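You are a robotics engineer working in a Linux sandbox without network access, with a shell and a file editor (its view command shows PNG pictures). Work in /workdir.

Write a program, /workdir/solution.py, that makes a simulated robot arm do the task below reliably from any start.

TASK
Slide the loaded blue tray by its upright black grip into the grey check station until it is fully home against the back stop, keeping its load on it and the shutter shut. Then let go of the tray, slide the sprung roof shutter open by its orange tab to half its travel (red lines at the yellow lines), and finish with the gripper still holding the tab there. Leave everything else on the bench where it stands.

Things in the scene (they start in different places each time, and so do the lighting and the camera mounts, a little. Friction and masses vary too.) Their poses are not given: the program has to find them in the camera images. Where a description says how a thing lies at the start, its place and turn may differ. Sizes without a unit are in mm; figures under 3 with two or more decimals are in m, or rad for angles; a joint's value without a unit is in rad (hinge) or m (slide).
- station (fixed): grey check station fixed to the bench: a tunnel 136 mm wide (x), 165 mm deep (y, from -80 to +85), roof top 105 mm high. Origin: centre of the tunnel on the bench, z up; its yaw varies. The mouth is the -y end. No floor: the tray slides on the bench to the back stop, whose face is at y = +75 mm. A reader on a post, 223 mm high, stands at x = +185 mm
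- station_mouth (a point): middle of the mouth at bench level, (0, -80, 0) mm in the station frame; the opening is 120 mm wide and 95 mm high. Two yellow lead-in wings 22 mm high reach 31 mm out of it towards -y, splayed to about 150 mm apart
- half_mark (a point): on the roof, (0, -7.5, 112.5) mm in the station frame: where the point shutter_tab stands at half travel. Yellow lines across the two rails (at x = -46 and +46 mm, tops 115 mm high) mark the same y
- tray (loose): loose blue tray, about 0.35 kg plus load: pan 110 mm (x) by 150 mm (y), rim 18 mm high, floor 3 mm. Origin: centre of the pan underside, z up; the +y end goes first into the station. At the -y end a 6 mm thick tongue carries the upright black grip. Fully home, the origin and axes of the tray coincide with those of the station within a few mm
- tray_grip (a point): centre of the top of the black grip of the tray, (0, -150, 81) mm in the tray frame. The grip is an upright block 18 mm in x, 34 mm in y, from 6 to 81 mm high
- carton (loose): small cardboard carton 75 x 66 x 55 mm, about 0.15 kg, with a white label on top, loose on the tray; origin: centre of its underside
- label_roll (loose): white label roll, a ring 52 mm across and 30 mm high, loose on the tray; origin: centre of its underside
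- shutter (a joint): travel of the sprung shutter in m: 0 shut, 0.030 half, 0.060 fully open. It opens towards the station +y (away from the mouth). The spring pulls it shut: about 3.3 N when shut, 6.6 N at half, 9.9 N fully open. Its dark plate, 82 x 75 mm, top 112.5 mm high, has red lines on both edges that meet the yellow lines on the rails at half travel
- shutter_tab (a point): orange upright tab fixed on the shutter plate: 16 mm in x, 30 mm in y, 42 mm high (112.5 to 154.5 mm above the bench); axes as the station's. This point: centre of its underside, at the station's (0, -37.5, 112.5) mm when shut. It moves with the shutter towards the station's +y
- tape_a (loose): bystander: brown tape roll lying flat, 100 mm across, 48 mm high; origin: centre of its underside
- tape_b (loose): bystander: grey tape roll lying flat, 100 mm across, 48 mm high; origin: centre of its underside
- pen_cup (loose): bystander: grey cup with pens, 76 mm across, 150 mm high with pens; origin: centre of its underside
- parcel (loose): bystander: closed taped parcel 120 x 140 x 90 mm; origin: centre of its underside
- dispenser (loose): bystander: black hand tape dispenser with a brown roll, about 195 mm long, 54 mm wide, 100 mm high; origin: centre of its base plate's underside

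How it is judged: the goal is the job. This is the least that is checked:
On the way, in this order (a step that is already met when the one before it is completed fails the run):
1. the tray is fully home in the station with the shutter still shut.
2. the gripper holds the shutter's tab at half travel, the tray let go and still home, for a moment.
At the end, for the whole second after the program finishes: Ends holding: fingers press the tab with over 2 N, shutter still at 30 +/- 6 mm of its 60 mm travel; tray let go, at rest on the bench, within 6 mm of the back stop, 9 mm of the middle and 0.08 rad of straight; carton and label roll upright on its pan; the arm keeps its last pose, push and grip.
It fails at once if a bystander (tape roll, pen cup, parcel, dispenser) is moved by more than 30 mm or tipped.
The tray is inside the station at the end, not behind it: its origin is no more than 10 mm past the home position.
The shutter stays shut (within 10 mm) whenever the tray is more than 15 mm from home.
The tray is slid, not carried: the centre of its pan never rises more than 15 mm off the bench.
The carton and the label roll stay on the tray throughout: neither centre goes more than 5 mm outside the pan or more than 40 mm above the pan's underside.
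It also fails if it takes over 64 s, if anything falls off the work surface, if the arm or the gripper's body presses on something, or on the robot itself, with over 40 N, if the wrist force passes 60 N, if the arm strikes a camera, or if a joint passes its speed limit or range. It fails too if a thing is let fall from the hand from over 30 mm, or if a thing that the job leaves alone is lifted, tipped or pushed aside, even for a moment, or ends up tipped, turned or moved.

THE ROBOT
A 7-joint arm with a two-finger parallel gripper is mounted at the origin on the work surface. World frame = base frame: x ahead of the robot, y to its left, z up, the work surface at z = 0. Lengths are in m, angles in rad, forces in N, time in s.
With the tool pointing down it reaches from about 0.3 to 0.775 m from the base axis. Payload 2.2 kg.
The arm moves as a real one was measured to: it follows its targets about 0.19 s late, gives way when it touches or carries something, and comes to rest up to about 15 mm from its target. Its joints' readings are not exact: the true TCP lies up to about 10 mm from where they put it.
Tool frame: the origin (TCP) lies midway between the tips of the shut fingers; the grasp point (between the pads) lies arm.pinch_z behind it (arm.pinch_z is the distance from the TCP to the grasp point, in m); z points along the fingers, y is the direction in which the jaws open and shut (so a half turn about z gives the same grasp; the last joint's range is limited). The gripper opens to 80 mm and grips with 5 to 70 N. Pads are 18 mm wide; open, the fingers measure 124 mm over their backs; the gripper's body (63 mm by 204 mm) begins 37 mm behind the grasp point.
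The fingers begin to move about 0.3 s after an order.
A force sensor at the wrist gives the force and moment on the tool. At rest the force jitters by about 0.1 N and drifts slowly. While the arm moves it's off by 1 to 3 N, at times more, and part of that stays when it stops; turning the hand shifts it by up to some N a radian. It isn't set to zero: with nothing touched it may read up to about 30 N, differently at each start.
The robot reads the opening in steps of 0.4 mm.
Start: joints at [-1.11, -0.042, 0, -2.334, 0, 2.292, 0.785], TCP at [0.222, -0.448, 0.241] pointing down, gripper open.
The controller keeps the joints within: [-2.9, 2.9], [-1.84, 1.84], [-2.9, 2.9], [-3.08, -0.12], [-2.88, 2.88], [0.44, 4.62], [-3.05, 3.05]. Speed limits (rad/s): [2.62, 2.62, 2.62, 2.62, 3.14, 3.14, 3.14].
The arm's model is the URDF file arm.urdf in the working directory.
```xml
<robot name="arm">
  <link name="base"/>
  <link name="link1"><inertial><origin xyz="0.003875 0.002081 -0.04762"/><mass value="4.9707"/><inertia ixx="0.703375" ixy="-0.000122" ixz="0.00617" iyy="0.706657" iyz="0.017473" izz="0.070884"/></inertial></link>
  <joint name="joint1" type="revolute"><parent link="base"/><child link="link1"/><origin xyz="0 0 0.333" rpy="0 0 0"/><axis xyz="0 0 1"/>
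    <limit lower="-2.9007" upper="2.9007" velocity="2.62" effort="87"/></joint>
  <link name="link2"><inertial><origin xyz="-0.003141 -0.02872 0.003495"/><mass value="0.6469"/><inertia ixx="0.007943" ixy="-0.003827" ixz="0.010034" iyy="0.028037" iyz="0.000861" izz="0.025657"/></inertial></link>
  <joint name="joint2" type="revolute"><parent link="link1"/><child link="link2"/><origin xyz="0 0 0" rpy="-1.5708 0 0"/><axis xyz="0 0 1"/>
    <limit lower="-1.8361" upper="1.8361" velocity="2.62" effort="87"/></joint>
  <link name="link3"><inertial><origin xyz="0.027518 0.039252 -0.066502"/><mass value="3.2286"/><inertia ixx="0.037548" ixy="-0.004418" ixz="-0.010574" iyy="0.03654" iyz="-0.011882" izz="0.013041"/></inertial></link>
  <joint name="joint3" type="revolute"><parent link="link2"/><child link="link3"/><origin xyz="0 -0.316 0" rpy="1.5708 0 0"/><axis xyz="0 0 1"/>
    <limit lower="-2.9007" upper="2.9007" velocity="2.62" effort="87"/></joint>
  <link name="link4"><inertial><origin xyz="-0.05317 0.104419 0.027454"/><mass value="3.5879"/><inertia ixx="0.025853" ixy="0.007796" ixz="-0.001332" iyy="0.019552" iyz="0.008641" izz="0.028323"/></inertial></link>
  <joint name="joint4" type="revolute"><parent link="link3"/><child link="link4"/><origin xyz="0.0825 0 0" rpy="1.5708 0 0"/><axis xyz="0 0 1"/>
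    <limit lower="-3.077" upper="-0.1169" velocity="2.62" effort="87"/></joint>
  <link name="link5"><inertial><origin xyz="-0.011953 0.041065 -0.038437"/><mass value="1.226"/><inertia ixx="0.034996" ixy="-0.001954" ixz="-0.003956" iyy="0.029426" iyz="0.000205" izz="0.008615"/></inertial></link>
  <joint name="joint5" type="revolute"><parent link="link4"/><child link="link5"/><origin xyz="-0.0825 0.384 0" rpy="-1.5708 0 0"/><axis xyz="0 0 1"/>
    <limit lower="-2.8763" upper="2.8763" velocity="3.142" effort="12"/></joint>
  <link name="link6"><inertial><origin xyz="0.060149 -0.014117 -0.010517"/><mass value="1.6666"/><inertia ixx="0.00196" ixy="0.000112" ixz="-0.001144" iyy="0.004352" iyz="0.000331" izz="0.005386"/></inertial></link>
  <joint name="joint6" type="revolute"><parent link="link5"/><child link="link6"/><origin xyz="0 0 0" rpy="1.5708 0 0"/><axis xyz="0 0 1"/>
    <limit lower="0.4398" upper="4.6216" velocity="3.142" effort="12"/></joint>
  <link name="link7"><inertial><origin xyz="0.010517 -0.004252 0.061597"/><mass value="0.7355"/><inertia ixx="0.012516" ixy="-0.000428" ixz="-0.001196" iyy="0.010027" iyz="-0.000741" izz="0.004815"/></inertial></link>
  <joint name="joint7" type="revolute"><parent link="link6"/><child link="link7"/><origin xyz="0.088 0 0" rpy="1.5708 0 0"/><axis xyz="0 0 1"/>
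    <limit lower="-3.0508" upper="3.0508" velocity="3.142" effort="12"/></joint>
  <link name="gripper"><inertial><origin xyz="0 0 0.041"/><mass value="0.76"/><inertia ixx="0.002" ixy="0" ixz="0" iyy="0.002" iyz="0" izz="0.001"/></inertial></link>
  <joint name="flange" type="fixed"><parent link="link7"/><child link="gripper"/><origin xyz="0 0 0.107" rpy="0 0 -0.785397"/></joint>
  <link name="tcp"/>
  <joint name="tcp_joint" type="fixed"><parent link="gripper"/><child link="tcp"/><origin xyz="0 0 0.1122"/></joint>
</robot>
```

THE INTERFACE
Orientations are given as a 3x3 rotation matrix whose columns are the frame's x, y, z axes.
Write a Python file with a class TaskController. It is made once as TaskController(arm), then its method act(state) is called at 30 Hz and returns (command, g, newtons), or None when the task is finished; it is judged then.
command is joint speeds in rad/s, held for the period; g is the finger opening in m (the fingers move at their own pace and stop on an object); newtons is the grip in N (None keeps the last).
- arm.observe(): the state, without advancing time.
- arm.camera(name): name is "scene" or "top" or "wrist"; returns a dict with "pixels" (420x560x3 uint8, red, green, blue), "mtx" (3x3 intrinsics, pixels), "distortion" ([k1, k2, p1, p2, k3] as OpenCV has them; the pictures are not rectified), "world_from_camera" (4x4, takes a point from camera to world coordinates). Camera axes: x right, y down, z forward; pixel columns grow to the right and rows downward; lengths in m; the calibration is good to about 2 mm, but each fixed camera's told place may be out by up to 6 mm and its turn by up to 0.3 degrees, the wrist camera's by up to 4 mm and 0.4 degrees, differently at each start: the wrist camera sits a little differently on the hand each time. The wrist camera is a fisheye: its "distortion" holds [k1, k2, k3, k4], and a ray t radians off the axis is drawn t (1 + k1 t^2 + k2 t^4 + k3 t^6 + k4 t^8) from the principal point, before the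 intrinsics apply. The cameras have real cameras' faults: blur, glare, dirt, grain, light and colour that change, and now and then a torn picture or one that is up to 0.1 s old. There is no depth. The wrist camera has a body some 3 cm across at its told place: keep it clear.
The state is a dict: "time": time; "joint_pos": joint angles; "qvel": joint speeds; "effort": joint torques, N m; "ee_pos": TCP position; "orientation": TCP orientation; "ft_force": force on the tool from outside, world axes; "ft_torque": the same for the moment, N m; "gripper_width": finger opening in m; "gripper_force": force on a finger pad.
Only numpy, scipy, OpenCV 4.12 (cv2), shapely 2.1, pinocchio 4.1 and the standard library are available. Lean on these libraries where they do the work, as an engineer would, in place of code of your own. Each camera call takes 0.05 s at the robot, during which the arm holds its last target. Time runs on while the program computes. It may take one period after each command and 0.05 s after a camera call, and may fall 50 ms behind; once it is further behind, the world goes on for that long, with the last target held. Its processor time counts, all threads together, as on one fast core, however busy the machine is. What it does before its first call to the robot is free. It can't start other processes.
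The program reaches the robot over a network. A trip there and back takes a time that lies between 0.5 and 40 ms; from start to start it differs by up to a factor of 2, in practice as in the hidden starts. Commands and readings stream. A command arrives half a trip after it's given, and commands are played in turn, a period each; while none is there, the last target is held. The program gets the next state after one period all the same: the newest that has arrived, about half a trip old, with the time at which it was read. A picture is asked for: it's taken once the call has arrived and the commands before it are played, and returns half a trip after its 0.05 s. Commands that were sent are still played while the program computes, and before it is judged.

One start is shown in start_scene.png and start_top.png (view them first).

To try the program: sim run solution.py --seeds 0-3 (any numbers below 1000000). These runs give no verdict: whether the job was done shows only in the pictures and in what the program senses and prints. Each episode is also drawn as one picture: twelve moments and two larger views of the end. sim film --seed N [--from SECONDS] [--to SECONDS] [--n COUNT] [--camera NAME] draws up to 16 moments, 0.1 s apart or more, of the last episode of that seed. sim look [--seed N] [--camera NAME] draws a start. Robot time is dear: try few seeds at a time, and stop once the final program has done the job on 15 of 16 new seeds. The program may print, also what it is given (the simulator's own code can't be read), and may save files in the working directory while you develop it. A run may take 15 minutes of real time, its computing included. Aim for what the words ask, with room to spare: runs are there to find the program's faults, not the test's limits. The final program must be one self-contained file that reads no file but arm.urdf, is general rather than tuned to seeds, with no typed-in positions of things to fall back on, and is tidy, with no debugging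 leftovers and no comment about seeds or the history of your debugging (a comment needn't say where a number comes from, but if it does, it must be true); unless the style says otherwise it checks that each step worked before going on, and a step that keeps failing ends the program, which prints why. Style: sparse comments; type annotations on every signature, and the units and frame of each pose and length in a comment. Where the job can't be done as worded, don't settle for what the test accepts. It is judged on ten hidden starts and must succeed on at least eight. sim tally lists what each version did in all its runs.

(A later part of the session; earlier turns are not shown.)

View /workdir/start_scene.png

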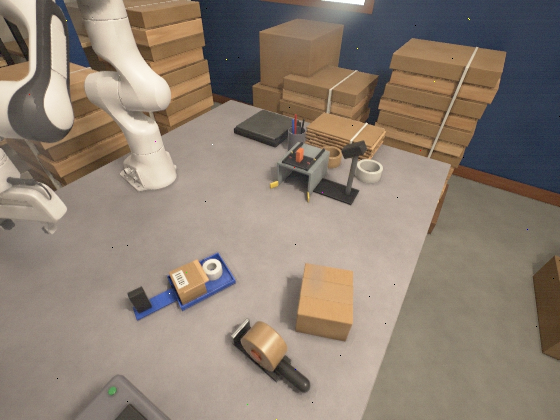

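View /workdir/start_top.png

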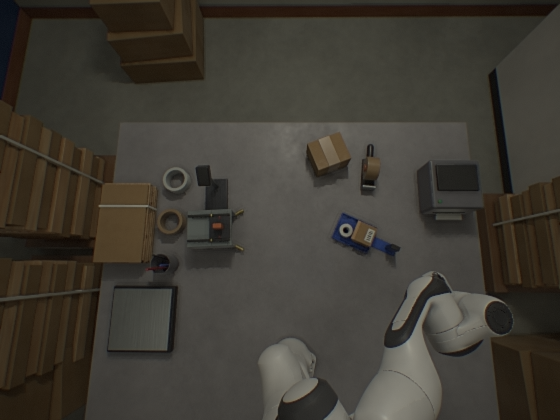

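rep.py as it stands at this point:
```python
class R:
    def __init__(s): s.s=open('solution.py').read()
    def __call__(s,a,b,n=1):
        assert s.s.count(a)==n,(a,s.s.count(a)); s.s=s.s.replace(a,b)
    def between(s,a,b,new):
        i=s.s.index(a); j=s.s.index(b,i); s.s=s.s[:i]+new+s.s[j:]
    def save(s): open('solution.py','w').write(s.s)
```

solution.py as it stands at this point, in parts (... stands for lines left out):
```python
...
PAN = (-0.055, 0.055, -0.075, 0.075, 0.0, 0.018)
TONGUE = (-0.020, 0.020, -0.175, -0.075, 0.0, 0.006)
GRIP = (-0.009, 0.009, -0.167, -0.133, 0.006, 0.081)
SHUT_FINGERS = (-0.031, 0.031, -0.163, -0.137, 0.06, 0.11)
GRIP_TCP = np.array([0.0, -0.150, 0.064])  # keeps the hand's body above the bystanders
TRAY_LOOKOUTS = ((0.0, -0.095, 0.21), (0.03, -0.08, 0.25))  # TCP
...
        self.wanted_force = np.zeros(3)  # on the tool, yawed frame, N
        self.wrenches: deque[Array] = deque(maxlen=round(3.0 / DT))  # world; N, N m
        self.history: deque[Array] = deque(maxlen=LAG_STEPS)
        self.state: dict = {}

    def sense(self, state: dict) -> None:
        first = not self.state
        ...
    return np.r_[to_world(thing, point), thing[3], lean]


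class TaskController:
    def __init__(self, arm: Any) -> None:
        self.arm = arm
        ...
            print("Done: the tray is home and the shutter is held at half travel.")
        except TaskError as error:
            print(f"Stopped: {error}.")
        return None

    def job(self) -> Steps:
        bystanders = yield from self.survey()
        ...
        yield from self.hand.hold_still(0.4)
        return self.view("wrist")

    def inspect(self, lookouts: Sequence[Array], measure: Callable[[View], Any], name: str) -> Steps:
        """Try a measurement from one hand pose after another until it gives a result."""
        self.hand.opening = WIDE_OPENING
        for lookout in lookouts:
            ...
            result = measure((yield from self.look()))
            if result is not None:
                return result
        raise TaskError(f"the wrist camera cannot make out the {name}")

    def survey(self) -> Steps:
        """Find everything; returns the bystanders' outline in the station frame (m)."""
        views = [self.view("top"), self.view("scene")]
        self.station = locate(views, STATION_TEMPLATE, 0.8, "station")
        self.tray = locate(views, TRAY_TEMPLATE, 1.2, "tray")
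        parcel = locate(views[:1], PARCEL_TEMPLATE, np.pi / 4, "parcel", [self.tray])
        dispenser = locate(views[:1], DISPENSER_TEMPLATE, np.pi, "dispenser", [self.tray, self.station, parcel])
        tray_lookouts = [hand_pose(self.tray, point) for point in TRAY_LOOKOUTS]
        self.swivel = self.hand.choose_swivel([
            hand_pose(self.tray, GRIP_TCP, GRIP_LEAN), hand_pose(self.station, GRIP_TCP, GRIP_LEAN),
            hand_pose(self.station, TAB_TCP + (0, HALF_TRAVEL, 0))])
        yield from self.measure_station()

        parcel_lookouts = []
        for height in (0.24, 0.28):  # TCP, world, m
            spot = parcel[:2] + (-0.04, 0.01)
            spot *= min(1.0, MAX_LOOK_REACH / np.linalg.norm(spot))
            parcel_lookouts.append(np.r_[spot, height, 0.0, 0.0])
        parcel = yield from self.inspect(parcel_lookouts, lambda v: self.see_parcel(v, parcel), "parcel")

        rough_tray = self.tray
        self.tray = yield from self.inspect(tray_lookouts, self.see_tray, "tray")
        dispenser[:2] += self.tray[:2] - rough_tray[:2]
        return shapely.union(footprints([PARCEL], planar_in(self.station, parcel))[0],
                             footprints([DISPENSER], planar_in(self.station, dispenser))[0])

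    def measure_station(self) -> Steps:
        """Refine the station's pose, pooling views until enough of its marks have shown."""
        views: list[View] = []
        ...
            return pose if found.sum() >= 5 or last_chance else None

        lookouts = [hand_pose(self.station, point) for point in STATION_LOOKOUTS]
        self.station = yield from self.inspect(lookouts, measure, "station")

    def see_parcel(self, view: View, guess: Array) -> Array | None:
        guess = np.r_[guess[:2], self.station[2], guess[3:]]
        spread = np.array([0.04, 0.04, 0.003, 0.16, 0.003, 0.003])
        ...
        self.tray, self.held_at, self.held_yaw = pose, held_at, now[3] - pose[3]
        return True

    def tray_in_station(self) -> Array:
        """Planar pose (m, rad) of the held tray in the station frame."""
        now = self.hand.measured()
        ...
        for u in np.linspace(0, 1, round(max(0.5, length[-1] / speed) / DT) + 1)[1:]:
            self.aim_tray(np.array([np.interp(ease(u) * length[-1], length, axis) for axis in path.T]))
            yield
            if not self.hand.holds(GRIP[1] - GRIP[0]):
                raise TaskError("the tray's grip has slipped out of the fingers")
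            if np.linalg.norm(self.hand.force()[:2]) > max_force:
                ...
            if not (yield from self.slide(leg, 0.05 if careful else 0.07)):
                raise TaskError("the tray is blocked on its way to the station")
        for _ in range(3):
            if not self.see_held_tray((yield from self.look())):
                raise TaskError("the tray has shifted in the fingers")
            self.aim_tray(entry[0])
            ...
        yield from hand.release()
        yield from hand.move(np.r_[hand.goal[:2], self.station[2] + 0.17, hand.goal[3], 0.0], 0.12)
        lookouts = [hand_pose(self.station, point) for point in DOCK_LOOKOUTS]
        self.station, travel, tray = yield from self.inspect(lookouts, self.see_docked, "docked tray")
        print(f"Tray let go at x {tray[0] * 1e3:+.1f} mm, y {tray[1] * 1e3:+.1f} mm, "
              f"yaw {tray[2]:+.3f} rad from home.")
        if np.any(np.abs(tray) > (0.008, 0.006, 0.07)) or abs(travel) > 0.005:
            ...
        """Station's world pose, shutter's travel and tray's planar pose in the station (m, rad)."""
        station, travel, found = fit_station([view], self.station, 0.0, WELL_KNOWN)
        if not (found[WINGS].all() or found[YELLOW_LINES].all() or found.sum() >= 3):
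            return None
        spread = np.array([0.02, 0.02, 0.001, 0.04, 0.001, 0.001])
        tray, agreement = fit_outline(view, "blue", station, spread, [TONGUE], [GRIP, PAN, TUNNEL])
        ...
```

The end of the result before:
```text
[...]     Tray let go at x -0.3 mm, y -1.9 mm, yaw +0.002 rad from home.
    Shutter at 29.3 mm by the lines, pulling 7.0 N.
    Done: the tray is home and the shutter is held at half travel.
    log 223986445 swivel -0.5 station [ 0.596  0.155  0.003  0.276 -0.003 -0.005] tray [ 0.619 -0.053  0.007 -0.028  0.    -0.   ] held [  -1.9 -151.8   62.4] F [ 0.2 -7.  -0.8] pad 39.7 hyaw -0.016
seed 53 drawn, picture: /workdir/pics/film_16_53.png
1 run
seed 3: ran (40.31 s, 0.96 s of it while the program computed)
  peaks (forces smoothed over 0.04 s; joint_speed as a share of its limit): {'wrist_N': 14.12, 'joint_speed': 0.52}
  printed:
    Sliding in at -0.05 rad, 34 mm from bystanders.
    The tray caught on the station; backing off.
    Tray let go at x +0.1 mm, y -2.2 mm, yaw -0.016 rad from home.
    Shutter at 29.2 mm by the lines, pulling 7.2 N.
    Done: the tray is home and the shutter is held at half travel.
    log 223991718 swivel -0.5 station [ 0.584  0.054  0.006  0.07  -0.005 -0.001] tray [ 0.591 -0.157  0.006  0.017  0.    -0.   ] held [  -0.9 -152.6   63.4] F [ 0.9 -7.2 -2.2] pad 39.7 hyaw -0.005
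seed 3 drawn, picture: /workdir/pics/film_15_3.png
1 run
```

```bash
cd /workdir; python3 - <<'E'
from rep import R
rep=R()
rep.between('    def survey','    def measure_station','''    def survey(self) -> Steps:
        """Find everything; returns the bystanders' outline in the station frame (m)."""
        views = [self.view("top"), self.view("scene")]
        self.station = locate(views, STATION_TEMPLATE, 0.8, "station")
        self.tray = rough_tray = locate(views, TRAY_TEMPLATE, 1.2, "tray")
        rough_parcel = locate(views[:1], PARCEL_TEMPLATE, np.pi / 4, "parcel", [self.tray])
        dispenser = locate(views[:1], DISPENSER_TEMPLATE, np.pi, "dispenser",
                           [self.tray, self.station, rough_parcel])
        self.swivel = self.hand.choose_swivel([
            hand_pose(self.tray, GRIP_TCP, GRIP_LEAN), hand_pose(self.station, GRIP_TCP, GRIP_LEAN),
            hand_pose(self.station, TAB_TCP + (0, HALF_TRAVEL, 0))])
        yield from self.measure_station()
        parcel = yield from self.measure_parcel(rough_parcel)
        yield from self.measure_tray()

        top_error = np.r_[self.tray[:2] - rough_tray[:2], 0, 0, 0, 0]  # of the top camera; world, m
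        margin = 0.0  # m
        if parcel is None:
            print("The wrist camera cannot make out the parcel; giving it a wider berth.")
            parcel, margin = rough_parcel + top_error, 0.015
        return shapely.union(
            footprints([PARCEL], planar_in(self.station, parcel))[0].buffer(margin),
            footprints([DISPENSER], planar_in(self.station, dispenser + top_error))[0])

''')
rep('''measure: Callable[[View], Any], name: str) -> Steps:
        """Try a measurement from one hand pose after another until it gives a result."""''','''measure: Callable[[View], Any]) -> Steps:
        """Try a measurement from one hand pose after another; None if it never gives a result."""''')
rep('''        raise TaskError(f"the wrist camera cannot make out the {name}")
''','''        return None
''')
rep('''        self.station = yield from self.inspect(lookouts, measure, "station")
''','''        self.station = required((yield from self.inspect(lookouts, measure)), "station")
''')
rep.between('    def see_parcel','    def tray_in_station','''    def measure_parcel(self, rough: Array) -> Steps:
        """The parcel's world pose (m, rad) from above, or None."""
        guess = np.r_[rough[:2], self.station[2], rough[3:]]
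        spread = np.array([0.04, 0.04, 0.003, 0.16, 0.003, 0.003])

        def measure(view: View) -> Array | None:
            fits = [fit_outline(view, "warm", guess + (0, 0, 0, yaw, 0, 0), spread, [PARCEL])
                    for yaw in (0, np.pi / 2)]
            pose, agreement = max(fits, key=lambda fit: fit[1])
            return pose if agreement > 0.6 else None

        spot = rough[:2] + (-0.04, 0.01)  # TCP, world, m
        spot *= min(1.0, MAX_LOOK_REACH / np.linalg.norm(spot))
        return (yield from self.inspect([np.r_[spot, z, 0.0, 0.0] for z in (0.24, 0.28)], measure))

    def measure_tray(self) -> Steps:
        spread = np.array([0.036, 0.036, 0.005, 0.11, 0.003, 0.003])

        def measure(view: View) -> Array | None:
            pose, agreement = fit_outline(view, "blue", self.tray, spread, [PAN, TONGUE], [GRIP])
            return pose if agreement > 0.5 else None

        lookouts = [hand_pose(self.tray, point) for point in TRAY_LOOKOUTS]
        self.tray = required((yield from self.inspect(lookouts, measure)), "tray")

    def take_tray(self) -> Steps:
        hand = self.hand
        for _ in range(2):
            hand.opening = NARROW_OPENING
            yield from hand.move(hand_pose(self.tray, GRIP_TCP + (0, 0, 0.06), GRIP_LEAN), 0.12)
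            yield from hand.move(hand_pose(self.tray, GRIP_TCP, GRIP_LEAN), 0.07)
            yield from hand.wait(0.7)
            if (yield from hand.grasp(GRIP_WIDTH, 60.0)):
                hand.comply((0, 0, 0.6), PRESS_DOWN)
                self.note_hold(self.tray)
                if (yield from self.check_hold()):
                    return
            yield from hand.release()
            yield from hand.move(hand.goal + (0, 0, 0.06, 0, 0), 0.1)
            yield from self.measure_tray()
        raise TaskError("the fingers do not get hold of the tray's grip")

    def note_hold(self, tray: Array) -> None:
        """Record how the tray, now at this world pose, sits in the hand."""
        now = self.hand.measured()
        self.tray = tray
        self.held_at, self.held_yaw = (now[:3] - tray[:3]) @ turn(tray[3]), now[3] - tray[3]

    def check_hold(self) -> Steps:
        """Measure how the tray sits in the hand; returns whether it is held where it should be.

        The pads do not square the tray fully, and steering by this measurement also cancels the
        camera's mounting error. If the tongue does not show, the last measurement stands.
        """
        view = yield from self.look()
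        now = self.hand.measured()
        guess = np.r_[(now[:3] - turn(now[3]) @ GRIP_TCP)[:2], self.tray[2], now[3], 0.0, 0.0]
        spread = np.array([0.012, 0.012, 0.002, 0.06, 0.002, 0.002])
        pose, agreement = fit_outline(view, "blue", guess, spread, [TONGUE], [GRIP, PAN])
        if agreement > 0.5:
            self.note_hold(pose)
        return self.hand.holds(GRIP_WIDTH) and np.all(np.abs(self.held_at - GRIP_TCP) < 0.012)

''')
rep('if not self.see_held_tray((yield from self.look())):','if not (yield from self.check_hold()):')
rep('self.hand.holds(GRIP[1] - GRIP[0])','self.hand.holds(GRIP_WIDTH)')
rep('SHUT_FINGERS = (','GRIP_WIDTH = GRIP[1] - GRIP[0]\nSHUT_FINGERS = (')
rep('''        self.station, travel, tray = yield from self.inspect(lookouts, self.see_docked, "docked tray")
''','''        seen = yield from self.inspect(lookouts, self.see_docked)
        self.station, travel, tray = required(seen, "tray in the station")
''')
rep('''class TaskController:''','''def required(measurement: Any, name: str) -> Any:
    if measurement is None:
        raise TaskError(f"the wrist camera cannot make out the {name}")
    return measurement


class TaskController:''')
rep('        self.state: dict = {}\n','        self.state: dict = {}\n')
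rep.save()
E
sed -n '1,105p;345,520p' solution.py; awk 'length>104{print FILENAME": "FNR}' solution.py; wc -l solution.py
```

```bash
cd /workdir; sed -n '520,900p' solution.py
```

```text
"""Slide the loaded tray home into the check station, then hold the shutter half open.

Lengths are in m, angles in rad, forces in N. "World" is the robot's base frame.
A planar pose is (x, y, yaw); a pose is (x, y, z, yaw, tilt about y, tilt about x).
"""
from collections import deque
from collections.abc import Callable, Generator, Sequence
from itertools import product
from typing import Any

import cv2
import numpy as np
import pinocchio as pin
import shapely
from scipy.ndimage import gaussian_filter1d, map_coordinates
from scipy.optimize import least_squares
from scipy.spatial.transform import Rotation

Array = np.ndarray
Steps = Generator[None, None, Any]  # yields once per control period
Box = tuple[float, ...]  # (x0, x1, y0, y1, z0, z1), m, in its owner's frame
Layer = tuple[str, float, list[tuple[float, ...]]]  # cue, height (m), (x0, x1, y0, y1, weight)

# Tray frame, m.
PAN = (-0.055, 0.055, -0.075, 0.075, 0.0, 0.018)
TONGUE = (-0.020, 0.020, -0.175, -0.075, 0.0, 0.006)
GRIP = (-0.009, 0.009, -0.167, -0.133, 0.006, 0.081)
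GRIP_WIDTH = GRIP[1] - GRIP[0]
SHUT_FINGERS = (-0.031, 0.031, -0.163, -0.137, 0.06, 0.11)
GRIP_TCP = np.array([0.0, -0.150, 0.064])  # keeps the hand's body above the bystanders
TRAY_LOOKOUTS = ((0.0, -0.095, 0.21), (0.03, -0.08, 0.25))  # TCP

# Station frame, m.
TUNNEL = (-0.068, 0.068, -0.080, 0.085, 0.0, 0.105)
READER = (0.068, 0.215, -0.050, 0.050, 0.0, 0.223)
WING = ((0.060, -0.080), (0.075, -0.111), (0.081, -0.108), (0.068, -0.080))
MOUTH_Y = -0.080
TAB_TCP = np.array([0.0, -0.0375, 0.128])
# TCP. They differ enough for glare on the roof to fall on different marks.
STATION_LOOKOUTS = ((0.0, -0.060, 0.21), (-0.04, 0.0, 0.26), (0.05, -0.040, 0.28))
DOCK_LOOKOUTS = ((0.0, -0.090, 0.20), (-0.025, -0.100, 0.24))  # TCP; these show the tongue too
TAB_WIDTH, HALF_TRAVEL = 0.016, 0.030
# Painted marks: cue, centre (m), search radius (m), uncertainty (m), moves with the shutter.
MARKS = [(cue, (side * x, y, z), radius, sigma, moves)
         for cue, (x, y, z), radius, sigma, moves in (
             ("yellow", (0.046, -0.0075, 0.115), 0.009, 0.0004, False),
             ("red", (0.036, -0.0375, 0.1125), 0.009, 0.0007, True),
             ("yellow", (0.072, -0.0945, 0.016), 0.022, 0.0015, False))
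         for side in (-1, 1)]
YELLOW_LINES, RED_LINES, WINGS = slice(0, 2), slice(2, 4), slice(4, 6)  # of MARKS

# Bystanders that stand near the tray's way, each in its own frame, m.
PARCEL = (-0.060, 0.060, -0.070, 0.070, 0.0, 0.090)
DISPENSER = (-0.075, 0.140, -0.037, 0.037, 0.0, 0.100)  # about its roll, with a margin

# Templates for the fixed cameras, each in its thing's frame.
TRAY_TEMPLATE: list[Layer] = [
    ("blue", 0.01, [(*PAN[:4], 2), (-0.075, 0.075, -0.095, 0.095, -1),
                    (*TONGUE[:4], 0.5), (-0.06, 0.06, -0.18, -0.075, -0.5)])]
STATION_TEMPLATE: list[Layer] = [
    ("red", 0.14, [(-0.008, 0.008, -0.0525, -0.0225, 1)]),
    ("warm", 0.112, [(*TUNNEL[:4], -1), (-0.1, 0.1, -0.14, 0.085, -0.7)]),
    ("dark", 0.0, [(0.08, 0.2, -0.035, 0.035, 0.5), (-0.06, 0.06, -0.22, -0.13, -0.3)]),
    ("yellow", 0.015, [(-0.078, -0.062, -0.111, -0.085, 1), (0.062, 0.078, -0.111, -0.085, 1),
                       (-0.1, 0.1, -0.13, -0.08, -2)])]
PARCEL_TEMPLATE: list[Layer] = [("warm", 0.07, [(*PARCEL[:4], 2), (-0.09, 0.09, -0.1, 0.1, -2)])]
DISPENSER_TEMPLATE: list[Layer] = [
    ("warm", 0.06, [(-0.04, 0.04, -0.024, 0.024, 1.5), (-0.06, 0.06, -0.05, 0.05, -1.5)]),
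    ("dark", 0.03, [(0.06, 0.12, -0.012, 0.012, 1), (0.06, 0.12, -0.04, 0.04, -1),
                    (-0.065, -0.045, -0.025, 0.025, 0.3)])]
CUE_FULL_SCALE = {"blue": 0.3, "red": 0.3, "yellow": 0.25, "warm": 0.3, "dark": 1.0}
CELL = 0.004  # m
GRID_X, GRID_Y = np.arange(0.25, 0.92, CELL), np.arange(-0.52, 0.52, CELL)  # world, m
FINGER_ROW = 305  # the hand fills the wrist picture below this row

# How far a world pose of the station may be out; m, rad.
ROUGHLY_KNOWN = (0.02, 0.02, 0.008, 0.1, 0.008, 0.008)
WELL_KNOWN = (0.003, 0.003, 0.002, 0.006, 0.006, 0.006)

DT = 1 / 30  # s
LAG_STEPS = 6  # periods from a command to the reading that shows it
STIFFNESS = 1100.0  # of the arm at the TCP, N/m
# Empirical model of how far the joints trail their targets.
SERVO_JOINT_GAINS = np.diag([350.0, 145, 70, 55, 107, 180, 13])  # N m/rad
SERVO_TCP_GAINS = np.diag([750.0] * 3 + [23.0] * 3)  # N/m, N m/rad
DRY_FRICTION = np.array([2.4, 2.6, 1.0, 1.35, 2.15, 4.5, 0.4])  # N m
VISCOUS_FRICTION = np.array([15.0, 17, 4, 9, 3, 1, 0.7])  # N m s/rad
FRICTION_REVERSAL = 0.0015  # rad of joint travel
TRIM_GAIN = 2.0  # 1/s
TRIM_LIMIT = np.array([0.035] * 3 + [0.06] * 3)  # m, rad
MAX_JOINT_SPEED = 2.0  # rad/s
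MAX_WRIST_TURN = 2.93  # rad, of the last joint
MAX_FORCE = 30.0  # N
NARROW_OPENING, WIDE_OPENING = 0.046, 0.080  # m; for taking hold, and for a clear view
MAX_LOOK_REACH = 0.71  # m from the base axis
# At zero yaw the hand points down, its jaws along world x and its camera towards world -y.
HAND_DOWN = np.array([[0.0, -1.0, 0.0], [-1.0, 0.0, 0.0], [0.0, 0.0, -1.0]])
GRIP_LEAN = 0.09  # rad; raises the trailing wrist camera while the tray is held
PRESS_DOWN = (0.0, 0.0, 1.5)  # N on the tool; keeps the held tray on the bench
SAFE_CLEARANCE, MIN_CLEARANCE = 0.024, 0.002  # from the tray to a bystander, m


class TaskError(Exception):
    """A step failed and the job cannot go on."""


        fit = least_squares(
            lambda p: np.r_[soften(np.nan_to_num(misses(p))).ravel(), (p - start) / spreads],
            fit, x_scale=spreads, max_nfev=25).x
    return fit[:6], fit[6], np.any(np.linalg.norm(misses(fit), axis=2) < 4, axis=0)


def footprints(boxes: Sequence[Box], planar: Array) -> Array:
    """Outline of some boxes on the bench at each of a number of planar poses (m, rad)."""
    outline = shapely.union_all([shapely.box(b[0], b[2], b[1], b[3]) for b in boxes]).exterior
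    ring = shapely.get_coordinates(outline) @ (1, 1j)
    x, y, yaw = np.atleast_2d(planar).T[:, :, None]
    placed = x + 1j * y + ring * np.exp(1j * yaw)
    return shapely.polygons(np.dstack([placed.real, placed.imag]))


def path_length(path: Array) -> Array:
    """Running length (m) of a path of planar tray poses, turns counted at the grip's radius."""
    return np.r_[0, np.cumsum(np.linalg.norm(np.diff(path, axis=0) * (1, 1, 0.15), axis=1))]


def nose_x(planar: Array) -> Array:
    """x (m) of the middle of the tray's front edge at planar tray poses."""
    return planar[..., 0] - PAN[3] * np.sin(planar[..., 2])


def entry_path(angle: float, play: float) -> Array:
    """Planar tray poses (station frame; m, rad) from just outside the wings to nearly home.

    The tray starts at an angle and straightens as it goes in. Once both front corners are
    inside, it uses up `play` (m) of the tunnel's spare width.
    """
    depth = np.arange(-0.055, 0.1401, 0.005)  # of the tray's nose behind the mouth
    used = np.interp(depth, (0.02, 0.05), (0.004, play))
    slant = np.minimum(abs(angle), used / np.maximum(depth, 1e-6))
    yaw = np.sign(angle) * slant * np.interp(depth, (0.10, 0.14), (1, 0))
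    # The part inside is centred, except that each front corner gets extra room at the mouth.
    favour = np.interp(depth, (-0.01, 0.01, 0.02, 0.04), (0.009, -0.005, -0.005, 0))
    nose = -np.tan(yaw) * (np.minimum(depth, depth / 2) + favour)
    return np.c_[nose + PAN[3] * np.sin(yaw), MOUTH_Y + depth - PAN[3] * np.cos(yaw), yaw]


def plan_slide(start: Array, bystanders: shapely.Geometry) -> tuple[list[Array], float]:
    """Legs of planar tray poses (station frame; m, rad) and their clearance from bystanders (m).

    The last leg is the entry. A straight entry is preferred, a slanted one dodges bystanders.
    """
    station = shapely.union_all([footprints([TUNNEL, READER], np.zeros(3))[0], shapely.Polygon(WING),
                                 shapely.Polygon(np.array(WING) * (-1, 1))])
    entries = [(0.0, 0.0), *product(np.outer((-1, 1), (0.05, 0.1, 0.15, 0.2, 0.3, 0.4)).flat,
                                    (0.004, 0.008))]
    detours = [(0, 0, 0), (0, -0.03, 0), (0, -0.06, 0), (-0.05, 0, 0), (0.05, 0, 0)]
    best, plan = np.inf, None
    for angle, play in entries:
        entry = entry_path(angle, play)
        entry_gaps = shapely.distance(footprints([PAN, TONGUE, SHUT_FINGERS], entry), bystanders)
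        for detour, run_up in product(detours, (0.0, 0.04)):
            lined_up = entry[0] + run_up * np.array([np.sin(angle), -np.cos(angle), 0])
            stops = [start, start + detour, lined_up, entry[0]]
            legs = [np.linspace(a, b, 16) for a, b in zip(stops, stops[1:]) if np.any(a != b)]
            path = np.vstack(legs)
            shapes, moved = footprints([PAN, TONGUE, SHUT_FINGERS], path), path_length(path)
            gaps, walls = shapely.distance(shapes, bystanders), shapely.distance(shapes, station)
            if walls.min() == 0:
                continue
            crowding = max(0, SAFE_CLEARANCE - entry_gaps.min(),
                           np.max(np.minimum(SAFE_CLEARANCE, gaps[0] + 0.2 * moved) - gaps))
            grazing = max(0, np.max(np.minimum(0.012, walls[0] + 0.2 * moved) - walls))
            cost = (crowding + 0.7 * grazing + 0.025 * abs(angle) + 0.5 * play
                    + 0.01 * moved[-1] + 0.0005 * len(legs))
            if cost < best:
                best, plan = cost, ([*legs, entry], min(gaps.min(), entry_gaps.min()))
    if plan is None or plan[1] < MIN_CLEARANCE:
        raise TaskError("the tray cannot reach the mouth without pushing a bystander")
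    return plan


class Hand:
    """Cartesian servo. A hand pose is the TCP's world (x, y, z) in m, then yaw and lean in rad.

    The joints' friction is fed forward and an integral trim removes the remaining error.
    Along the axes named in `give` the trim follows the measured force instead.
    """

    def __init__(self) -> None:
        self.model = pin.buildModelFromUrdf("arm.urdf")
        self.data = self.model.createData()
        self.tcp = self.model.getFrameId("tcp")
        self.opening, self.squeeze = WIDE_OPENING, 40.0  # m, N
        self.trim = np.zeros(6)  # world; m, rad
        self.trimming = self.square = True
        self.drag = np.zeros(7)  # direction of each joint's friction, -1 to 1
        self.give = np.zeros(3)  # per axis of the yawed frame: 0 holds position, 1 holds force
        self.wanted_force = np.zeros(3)  # on the tool, yawed frame, N
        self.wrenches: deque[Array] = deque(maxlen=round(3.0 / DT))  # world; N, N m
        self.history: deque[Array] = deque(maxlen=LAG_STEPS)
        self.state: dict = {}

    def sense(self, state: dict) -> None:
        first = not self.state
        self.state = state
        self.wrenches.append(np.r_[state["ft_force"], state["ft_torque"]])
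        if first:
            self.joints = self.nominal = np.array(state["joint_pos"])  # as sent, and as meant
            self.swivel = self.joints[2]
            self.goal = self.measured()
            self.history.append(self.goal)
            self.zero_force()

    def wrench(self) -> Array:
        return np.mean(list(self.wrenches)[-6:], axis=0)

    def zero_force(self) -> None:
        self.wrench_zero = self.wrench()

    def force(self) -> Array:
        """Smoothed force on the tool (N) along the jaws, ahead and up."""
        return (self.wrench() - self.wrench_zero)[:3] @ turn(self.goal[3])

    def blocked_side(self, ahead: float) -> float:
        """Side (+1 or -1 along the jaws) of a fresh contact that lies `ahead` (m) of the TCP."""
        change = self.wrench() - np.median(self.wrenches, axis=0)
        return -np.sign(change[5] + ahead * (change[:3] @ turn(self.goal[3]))[0])

    def measured(self) -> Array:
        yaw, roll, _ = Rotation.from_matrix(self.state["orientation"] @ HAND_DOWN.T).as_euler("ZXY")
        return np.r_[self.state["ee_pos"], yaw, -roll]

    @staticmethod
    def attitude(pose: Array) -> Array:
        return Rotation.from_euler("ZX", (pose[3], -pose[4])).as_matrix() @ HAND_DOWN

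    def jacobian(self, joints: Array) -> Array:
        return pin.computeFrameJacobian(self.model, self.data, joints, self.tcp, pin.LOCAL_WORLD_ALIGNED)

    def solve(self, position: Array, attitude: Array, swivel: float, joints: Array) -> Array:
        """Joint angles for a TCP world position (m) and attitude, with joint 3 at `swivel`."""
        for _ in range(50):
            pin.framesForwardKinematics(self.model, self.data, joints)
            tcp = self.data.oMf[self.tcp]
            error = np.r_[position - tcp.translation, pin.log3(attitude @ tcp.rotation.T),
                          swivel - joints[2]]
            if np.abs(error).max() < 1e-5:
                return joints
            step = np.linalg.solve(np.vstack([self.jacobian(joints), np.eye(7)[2]]), error)
            joints = joints + step * min(1.0, 0.3 / np.abs(step).max())
        raise TaskError(f"{np.round(position, 3)} is out of reach")

    def posture(self, pose: Array, swivel: float) -> Array:
        """Joint angles for a hand pose, found without regard to where the arm is now."""
        bearing = np.arctan2(pose[1], pose[0])
        seed = np.array([bearing - swivel, 0.4, swivel, -2.2, 0.3, 2.4, 2.1 + bearing - pose[3]])
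        return self.solve(pose[:3], self.attitude(pose), swivel, seed)

    def choose_swivel(self, poses: Sequence[Array]) -> float:
        """Least elbow swivel (rad) that lets the wrist turn to all the hand poses."""
        for swivel in np.arange(-0.5, -1.25, -0.1):
            if max(self.posture(pose, swivel)[6] for pose in poses) < MAX_WRIST_TURN - 0.08:
                break
        return swivel

    def friction_lead(self) -> Array:
        """How far (rad) the joints' targets must lead in order to follow the goal."""
        nominal = self.solve(self.goal[:3], self.attitude(self.goal), self.swivel, self.nominal)
        step, self.nominal = nominal - self.nominal, nominal
        self.drag += (np.sign(step) - self.drag) * np.minimum(np.abs(step) / FRICTION_REVERSAL, 0.4)
        jacobian = self.jacobian(nominal)
        return np.linalg.solve(SERVO_JOINT_GAINS + jacobian.T @ SERVO_TCP_GAINS @ jacobian,
                               DRY_FRICTION * self.drag + VISCOUS_FRICTION * step / DT)

    def command(self) -> tuple[Array, float, float]:
        if np.linalg.norm(self.force()) > MAX_FORCE:
            raise TaskError("the hand has run into something")
        if self.trimming:
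            due, axes = self.history[0], turn(self.goal[3])
            lag = (due[:3] - self.state["ee_pos"]) @ axes
solution.py: 478
solution.py: 578
solution.py: 890
896 solution.py
```

```text
            lag = (due[:3] - self.state["ee_pos"]) @ axes
            shift = (1 - self.give) * lag + self.give * (self.force() - self.wanted_force) / STIFFNESS
            twist = pin.log3(self.attitude(due) @ np.transpose(self.state["orientation"]))
            self.trim = np.clip(self.trim + TRIM_GAIN * DT * np.r_[axes @ shift, twist * self.square],
                                -TRIM_LIMIT, TRIM_LIMIT)
        self.history.append(self.goal)
        target = self.solve(self.goal[:3] + self.trim[:3],
                            pin.exp3(self.trim[3:]) @ self.attitude(self.goal),
                            self.swivel, self.nominal) + self.friction_lead()
        if np.any((target < self.model.lowerPositionLimit + 0.02)
                  | (target > self.model.upperPositionLimit - 0.02)):
            raise TaskError("a joint is at the end of its range")
        speeds = (target - self.joints) / DT
        speeds /= max(1.0, np.abs(speeds).max() / MAX_JOINT_SPEED)
        self.joints = self.joints + speeds * DT
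        return speeds, self.opening, self.squeeze

    def comply(self, give: Sequence[float], force: Sequence[float] = (0, 0, 0),
               square: bool = True) -> None:
        """Set what the trim follows; without `square` it leaves the hand's attitude alone."""
        self.give, self.wanted_force = np.array(give, float), np.array(force, float)
        self.square = square

    def rebase(self) -> None:
        """Make the present position the goal without moving the joints' targets."""
        self.trim[:3] += self.goal[:3] - self.state["ee_pos"]
        self.goal = np.r_[self.state["ee_pos"], self.goal[3:]]
        self.history.extend([self.goal] * LAG_STEPS)
        self.nominal = self.solve(self.goal[:3], self.attitude(self.goal), self.swivel, self.nominal)

    def wait(self, seconds: float) -> Steps:
        for _ in range(round(seconds / DT)):
            yield

    def hold_still(self, seconds: float) -> Steps:
        self.trimming = False
        yield from self.wait(seconds)
        self.trimming = True

    def move(self, pose: Array, speed: float, swivel: float | None = None) -> Steps:
        """Straight line to a hand pose at a mean speed (m/s), turning as far as the wrist can."""
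        start, swivels = self.goal, (self.swivel, self.swivel if swivel is None else swivel)
        joints = self.posture(pose, swivels[1])
        pose = pose + (0, 0, 0, max(0.0, joints[6] - MAX_WRIST_TURN), 0)
        seconds = max(0.6, np.linalg.norm(pose[:3] - start[:3]) / speed,
                      np.abs(joints - self.joints).max() / (0.45 * MAX_JOINT_SPEED))
        for u in np.linspace(0, 1, round(seconds / DT) + 1)[1:]:
            self.goal = start + (pose - start) * ease(u)
            self.swivel = np.interp(ease(u), (0, 1), swivels)
            yield

    def grasp(self, width: float, squeeze: float) -> Steps:
        """Shut the fingers; returns whether they stopped on something of this width (m)."""
        self.zero_force()
        self.opening, self.squeeze = 0.0, squeeze
        self.comply((0.8, 0, 0), square=False)
        for _ in range(round(2.5 / DT)):
            yield
            if self.state["gripper_width"] < width + 0.004 and self.state["gripper_force"] > squeeze / 2:
                break
        yield from self.wait(0.3)
        self.rebase()
        return self.holds(width)

    def holds(self, width: float) -> bool:
        return abs(self.state["gripper_width"] - width) < 0.004 and self.state["gripper_force"] > 4

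    def release(self) -> Steps:
        self.opening = NARROW_OPENING
        for _ in range(round(2.0 / DT)):
            yield from self.hold_still(DT)
            if self.state["gripper_width"] > NARROW_OPENING - 0.004:
                self.comply((0, 0, 0))
                return
        raise TaskError("the fingers do not open")


def hand_pose(thing: Array, point: Any, lean: float = 0.0) -> Array:
    """Hand pose in line with a thing at a world pose, the TCP at a point (m) of its frame."""
    return np.r_[to_world(thing, point), thing[3], lean]


def required(measurement: Any, name: str) -> Any:
    if measurement is None:
        raise TaskError(f"the wrist camera cannot make out the {name}")
    return measurement


class TaskController:
    def __init__(self, arm: Any) -> None:
        self.arm = arm
        self.hand = Hand()
        self.steps = self.job()
        self.swivel = 0.0  # rad, of the elbow for the whole job
        self.station, self.tray = np.zeros(6), np.zeros(6)  # world poses
        self.held_at, self.held_yaw = GRIP_TCP, 0.0  # TCP in the tray frame as seen; m, rad

    def act(self, state: dict) -> tuple[Array, float, float] | None:
        self.hand.sense(state)
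        try:
            next(self.steps)
            return self.hand.command()
        except StopIteration:
            print("Done: the tray is home and the shutter is held at half travel.")
        except TaskError as error:
            print(f"Stopped: {error}.")
        return None

    def job(self) -> Steps:
        bystanders = yield from self.survey()
        plan_slide(planar_in(self.station, self.tray), bystanders)  # stops here if there is no way in
        yield from self.take_tray()
        legs, clearance = plan_slide(planar_in(self.station, self.tray), bystanders)
        print(f"Sliding in at {legs[-1][0, 2]:.2f} rad, {clearance * 1e3:.0f} mm from bystanders.")
        yield from self.slide_home(legs, careful=clearance < 0.015)
        yield from self.leave_tray()
        yield from self.take_tab()
        yield from self.open_shutter()

    def view(self, name: str) -> View:
        return View([self.arm.camera(name) for _ in range(3)], fisheye=name == "wrist")

    def look(self) -> Steps:
        yield from self.hand.wait(0.2)
        yield from self.hand.hold_still(0.4)
        return self.view("wrist")

    def inspect(self, lookouts: Sequence[Array], measure: Callable[[View], Any]) -> Steps:
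        """Try a measurement from one hand pose after another; None if it never gives a result."""
        self.hand.opening = WIDE_OPENING
        for lookout in lookouts:
            yield from self.hand.move(lookout, 0.28, self.swivel)
            result = measure((yield from self.look()))
            if result is not None:
                return result
        return None

    def survey(self) -> Steps:
        """Find everything; returns the bystanders' outline in the station frame (m)."""
        views = [self.view("top"), self.view("scene")]
        self.station = locate(views, STATION_TEMPLATE, 0.8, "station")
        self.tray = rough_tray = locate(views, TRAY_TEMPLATE, 1.2, "tray")
        rough_parcel = locate(views[:1], PARCEL_TEMPLATE, np.pi / 4, "parcel", [self.tray])
        dispenser = locate(views[:1], DISPENSER_TEMPLATE, np.pi, "dispenser",
                           [self.tray, self.station, rough_parcel])
        self.swivel = self.hand.choose_swivel([
            hand_pose(self.tray, GRIP_TCP, GRIP_LEAN), hand_pose(self.station, GRIP_TCP, GRIP_LEAN),
            hand_pose(self.station, TAB_TCP + (0, HALF_TRAVEL, 0))])
        yield from self.measure_station()
        parcel = yield from self.measure_parcel(rough_parcel)
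        yield from self.measure_tray()

        top_error = np.r_[self.tray[:2] - rough_tray[:2], 0, 0, 0, 0]  # of the top camera; world, m
        margin = 0.0  # m
        if parcel is None:
            print("The wrist camera cannot make out the parcel; giving it a wider berth.")
            parcel, margin = rough_parcel + top_error, 0.015
        return shapely.union(
            footprints([PARCEL], planar_in(self.station, parcel))[0].buffer(margin),
            footprints([DISPENSER], planar_in(self.station, dispenser + top_error))[0])

    def measure_station(self) -> Steps:
        """Refine the station's pose, pooling views until enough of its marks have shown."""
        views: list[View] = []

        def measure(view: View) -> Array | None:
            views.append(view)
            pose, _, found = fit_station(views, align_marks(views, self.station), 0.0, ROUGHLY_KNOWN)
            pairs = sum(found[pair].all() for pair in (YELLOW_LINES, RED_LINES, WINGS))
            last_chance = len(views) == len(STATION_LOOKOUTS) and pairs >= 1 and found.sum() >= 3
            return pose if found.sum() >= 5 or last_chance else None

        lookouts = [hand_pose(self.station, point) for point in STATION_LOOKOUTS]
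        self.station = required((yield from self.inspect(lookouts, measure)), "station")

    def measure_parcel(self, rough: Array) -> Steps:
        """The parcel's world pose (m, rad) from above, or None."""
        guess = np.r_[rough[:2], self.station[2], rough[3:]]
        spread = np.array([0.04, 0.04, 0.003, 0.16, 0.003, 0.003])

        def measure(view: View) -> Array | None:
            fits = [fit_outline(view, "warm", guess + (0, 0, 0, yaw, 0, 0), spread, [PARCEL])
                    for yaw in (0, np.pi / 2)]
            pose, agreement = max(fits, key=lambda fit: fit[1])
            return pose if agreement > 0.6 else None

        spot = rough[:2] + (-0.04, 0.01)  # TCP, world, m
        spot *= min(1.0, MAX_LOOK_REACH / np.linalg.norm(spot))
        return (yield from self.inspect([np.r_[spot, z, 0.0, 0.0] for z in (0.24, 0.28)], measure))

    def measure_tray(self) -> Steps:
        spread = np.array([0.036, 0.036, 0.005, 0.11, 0.003, 0.003])

        def measure(view: View) -> Array | None:
            pose, agreement = fit_outline(view, "blue", self.tray, spread, [PAN, TONGUE], [GRIP])
            return pose if agreement > 0.5 else None

        lookouts = [hand_pose(self.tray, point) for point in TRAY_LOOKOUTS]
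        self.tray = required((yield from self.inspect(lookouts, measure)), "tray")

    def take_tray(self) -> Steps:
        hand = self.hand
        for _ in range(2):
            hand.opening = NARROW_OPENING
            yield from hand.move(hand_pose(self.tray, GRIP_TCP + (0, 0, 0.06), GRIP_LEAN), 0.12)
            yield from hand.move(hand_pose(self.tray, GRIP_TCP, GRIP_LEAN), 0.07)
            yield from hand.wait(0.7)
            if (yield from hand.grasp(GRIP_WIDTH, 60.0)):
                hand.comply((0, 0, 0.6), PRESS_DOWN)
                self.note_hold(self.tray)
                if (yield from self.check_hold()):
                    return
            yield from hand.release()
            yield from hand.move(hand.goal + (0, 0, 0.06, 0, 0), 0.1)
            yield from self.measure_tray()
        raise TaskError("the fingers do not get hold of the tray's grip")

    def note_hold(self, tray: Array) -> None:
        """Record how the tray, now at this world pose, sits in the hand."""
        now = self.hand.measured()
        self.tray = tray
        self.held_at, self.held_yaw = (now[:3] - tray[:3]) @ turn(tray[3]), now[3] - tray[3]

    def check_hold(self) -> Steps:
        """Measure how the tray sits in the hand; returns whether it is held where it should be.

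        The pads do not square the tray fully, and steering by this measurement also cancels the
        camera's mounting error. If the tongue does not show, the last measurement stands.
        """
        view = yield from self.look()
        now = self.hand.measured()
        guess = np.r_[(now[:3] - turn(now[3]) @ GRIP_TCP)[:2], self.tray[2], now[3], 0.0, 0.0]
        spread = np.array([0.012, 0.012, 0.002, 0.06, 0.002, 0.002])
        pose, agreement = fit_outline(view, "blue", guess, spread, [TONGUE], [GRIP, PAN])
        if agreement > 0.5:
            self.note_hold(pose)
        return self.hand.holds(GRIP_WIDTH) and np.all(np.abs(self.held_at - GRIP_TCP) < 0.012)

    def tray_in_station(self) -> Array:
        """Planar pose (m, rad) of the held tray in the station frame."""
        now = self.hand.measured()
        yaw = now[3] - self.held_yaw
        return planar_in(self.station, np.r_[now[:3] - turn(yaw) @ self.held_at, yaw])

    def aim_tray(self, planar: Array) -> None:
        """Set the hand's goal so that the held tray is at a planar pose (station frame; m, rad)."""
        yaw = self.station[3] + planar[2]
        tcp = self.station[:3] + turn(self.station[3]) @ np.r_[planar[:2], 0] + turn(yaw) @ self.held_at
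        self.hand.goal = np.r_[tcp[:2], self.hand.goal[2], yaw + self.held_yaw, GRIP_LEAN]

    def slide(self, path: Array, speed: float, max_force: float = 14.0) -> Steps:
        """Follow planar tray poses (station frame) at a mean speed (m/s); False if blocked."""
        length = path_length(path)
        for u in np.linspace(0, 1, round(max(0.5, length[-1] / speed) / DT) + 1)[1:]:
            self.aim_tray(np.array([np.interp(ease(u) * length[-1], length, axis) for axis in path.T]))
            yield
            if not self.hand.holds(GRIP_WIDTH):
                raise TaskError("the tray's grip has slipped out of the fingers")
            if np.linalg.norm(self.hand.force()[:2]) > max_force:
                return False
        return True

    def slide_home(self, legs: list[Array], careful: bool) -> Steps:
        hand = self.hand
        *approach, entry = legs
        for leg in approach:
            if not (yield from self.slide(leg, 0.05 if careful else 0.07)):
                raise TaskError("the tray is blocked on its way to the station")
        for _ in range(3):
            if not (yield from self.check_hold()):
                raise TaskError("the tray has shifted in the fingers")
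            self.aim_tray(entry[0])
            yield from hand.wait(0.6)
            if (yield from self.enter(entry, careful)):
                return
            print("The tray caught on the station; backing off.")
            now, side = self.tray_in_station(), hand.blocked_side(PAN[3] - GRIP_TCP[1])
            deflection = nose_x(now) - np.interp(now[1], entry[:, 1], nose_x(entry))
            entry = entry - (side * (0.004 + np.clip(-side * deflection, 0, 0.006)), 0, 0)
            hand.rebase()
            hand.comply((0, 0, 0.6), PRESS_DOWN)
            way_back = np.vstack([now, entry[entry[:, 1] < now[1] - 0.01][::-1], entry[0]])
            yield from self.slide(way_back, 0.04, MAX_FORCE)
        raise TaskError("the tray jams before it is home")

    def enter(self, entry: Array, careful: bool) -> Steps:
        """Follow the entry, slowly until the nose is inside; returns whether the tray got home."""
        inside = np.searchsorted(entry[:, 1], MOUTH_Y - PAN[3] + 0.035)
        if not (yield from self.slide(entry[:inside + 1], 0.025, 10.0)):
            return False
        self.hand.comply((0.25, 0, 0.6), PRESS_DOWN)
        if not (yield from self.slide(entry[inside:], 0.025 if careful else 0.045)):
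            return False
        return (yield from self.press_home(entry[-1]))

    def press_home(self, start: Array) -> Steps:
        """Creep on from a planar pose (station frame); returns whether the back stop was felt."""
        hand = self.hand
        hand.comply((0.5, 0, 0.6), PRESS_DOWN, square=False)
        recent: deque[float] = deque(maxlen=10)
        for y in np.arange(start[1], 0.025, 0.014 * DT):
            self.aim_tray(np.array([start[0], y, 0.0]))
            yield
            recent.append(self.tray_in_station()[1])
            if -hand.force()[1] > 10 and len(recent) == recent.maxlen and np.ptp(recent) < 0.001:
                break
        else:
            return False
        hand.rebase()
        hand.comply((0.8, 1, 0.8), (0, -4.0, 1.0), square=False)
        yield from hand.wait(1.0)
        return abs(self.tray_in_station()[1]) < 0.010

    def leave_tray(self) -> Steps:
        """Let go, rise, and check by eye that the tray is home and the shutter shut."""
        hand = self.hand
        yield from hand.release()
        yield from hand.move(np.r_[hand.goal[:2], self.station[2] + 0.17, hand.goal[3], 0.0], 0.12)
        lookouts = [hand_pose(self.station, point) for point in DOCK_LOOKOUTS]
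        seen = yield from self.inspect(lookouts, self.see_docked)
        self.station, travel, tray = required(seen, "tray in the station")
        print(f"Tray let go at x {tray[0] * 1e3:+.1f} mm, y {tray[1] * 1e3:+.1f} mm, "
              f"yaw {tray[2]:+.3f} rad from home.")
        if np.any(np.abs(tray) > (0.008, 0.006, 0.07)) or abs(travel) > 0.005:
            raise TaskError("the tray is not home with the shutter shut")

    def see_docked(self, view: View) -> tuple[Array, float, Array] | None:
        """Station's world pose, shutter's travel and tray's planar pose in the station (m, rad)."""
        station, travel, found = fit_station([view], self.station, 0.0, WELL_KNOWN)
        if not (found[WINGS].all() or found[YELLOW_LINES].all() or found.sum() >= 3):
            return None
        spread = np.array([0.02, 0.02, 0.001, 0.04, 0.001, 0.001])
        tray, agreement = fit_outline(view, "blue", station, spread, [TONGUE], [GRIP, PAN, TUNNEL])
        return (station, travel, planar_in(station, tray)) if agreement > 0.5 else None

    def take_tab(self) -> Steps:
        hand = self.hand
        tab = TAB_TCP + (self.held_at[0], 0, 0)
        for _ in range(2):
            hand.opening = NARROW_OPENING
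            yield from hand.move(hand_pose(self.station, tab + (0, 0, 0.05)), 0.08)
            yield from hand.wait(0.3)
            yield from hand.move(hand_pose(self.station, tab), 0.05)
            yield from hand.wait(0.7)
            if (yield from hand.grasp(TAB_WIDTH, 40.0)):
                return
            yield from hand.release()
            yield from hand.move(hand.goal + (0, 0, 0.06, 0, 0), 0.1)
            yield from self.measure_station()
        raise TaskError("the fingers do not get hold of the shutter's tab")

    def open_shutter(self) -> Steps:
        """Push to half travel, judged by the painted lines or, under glare, by the hand's travel."""
        hand = self.hand
        ahead = turn(self.station[3])[:, 1]
        hand.comply((0.6, 0, 0.6), square=False)
        shut_at = hand.goal[:3] @ ahead  # the TCP along the rails, m
        for _ in range(4):
            step = shut_at + HALF_TRAVEL - hand.goal[:3] @ ahead
            yield from hand.move(hand.goal + np.r_[step * ahead, 0, 0], 0.02)
            yield from hand.wait(0.9)
            view = yield from self.look()
            if not hand.holds(TAB_WIDTH):
                raise TaskError("the tab has slipped out of the fingers")
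            here, pull = hand.measured()[:3] @ ahead, -hand.force()[1]
            _, travel, found = fit_station([view], self.station, here - shut_at, WELL_KNOWN)
            lines_show = found[YELLOW_LINES].any() and found[RED_LINES].any()
            if not lines_show:
                travel = here - shut_at
                if not 4.0 < pull < 10.0:
                    raise TaskError(f"the lines do not show and a pull of {pull:.1f} N is not the spring's")
            print(f"Shutter at {travel * 1e3:.1f} mm by the {'lines' if lines_show else 'hand'}, "
                  f"pulling {pull:.1f} N.")
            if abs(travel - HALF_TRAVEL) < 0.0015:
                return
            shut_at = here - travel
        raise TaskError("the shutter does not settle at half travel")
```

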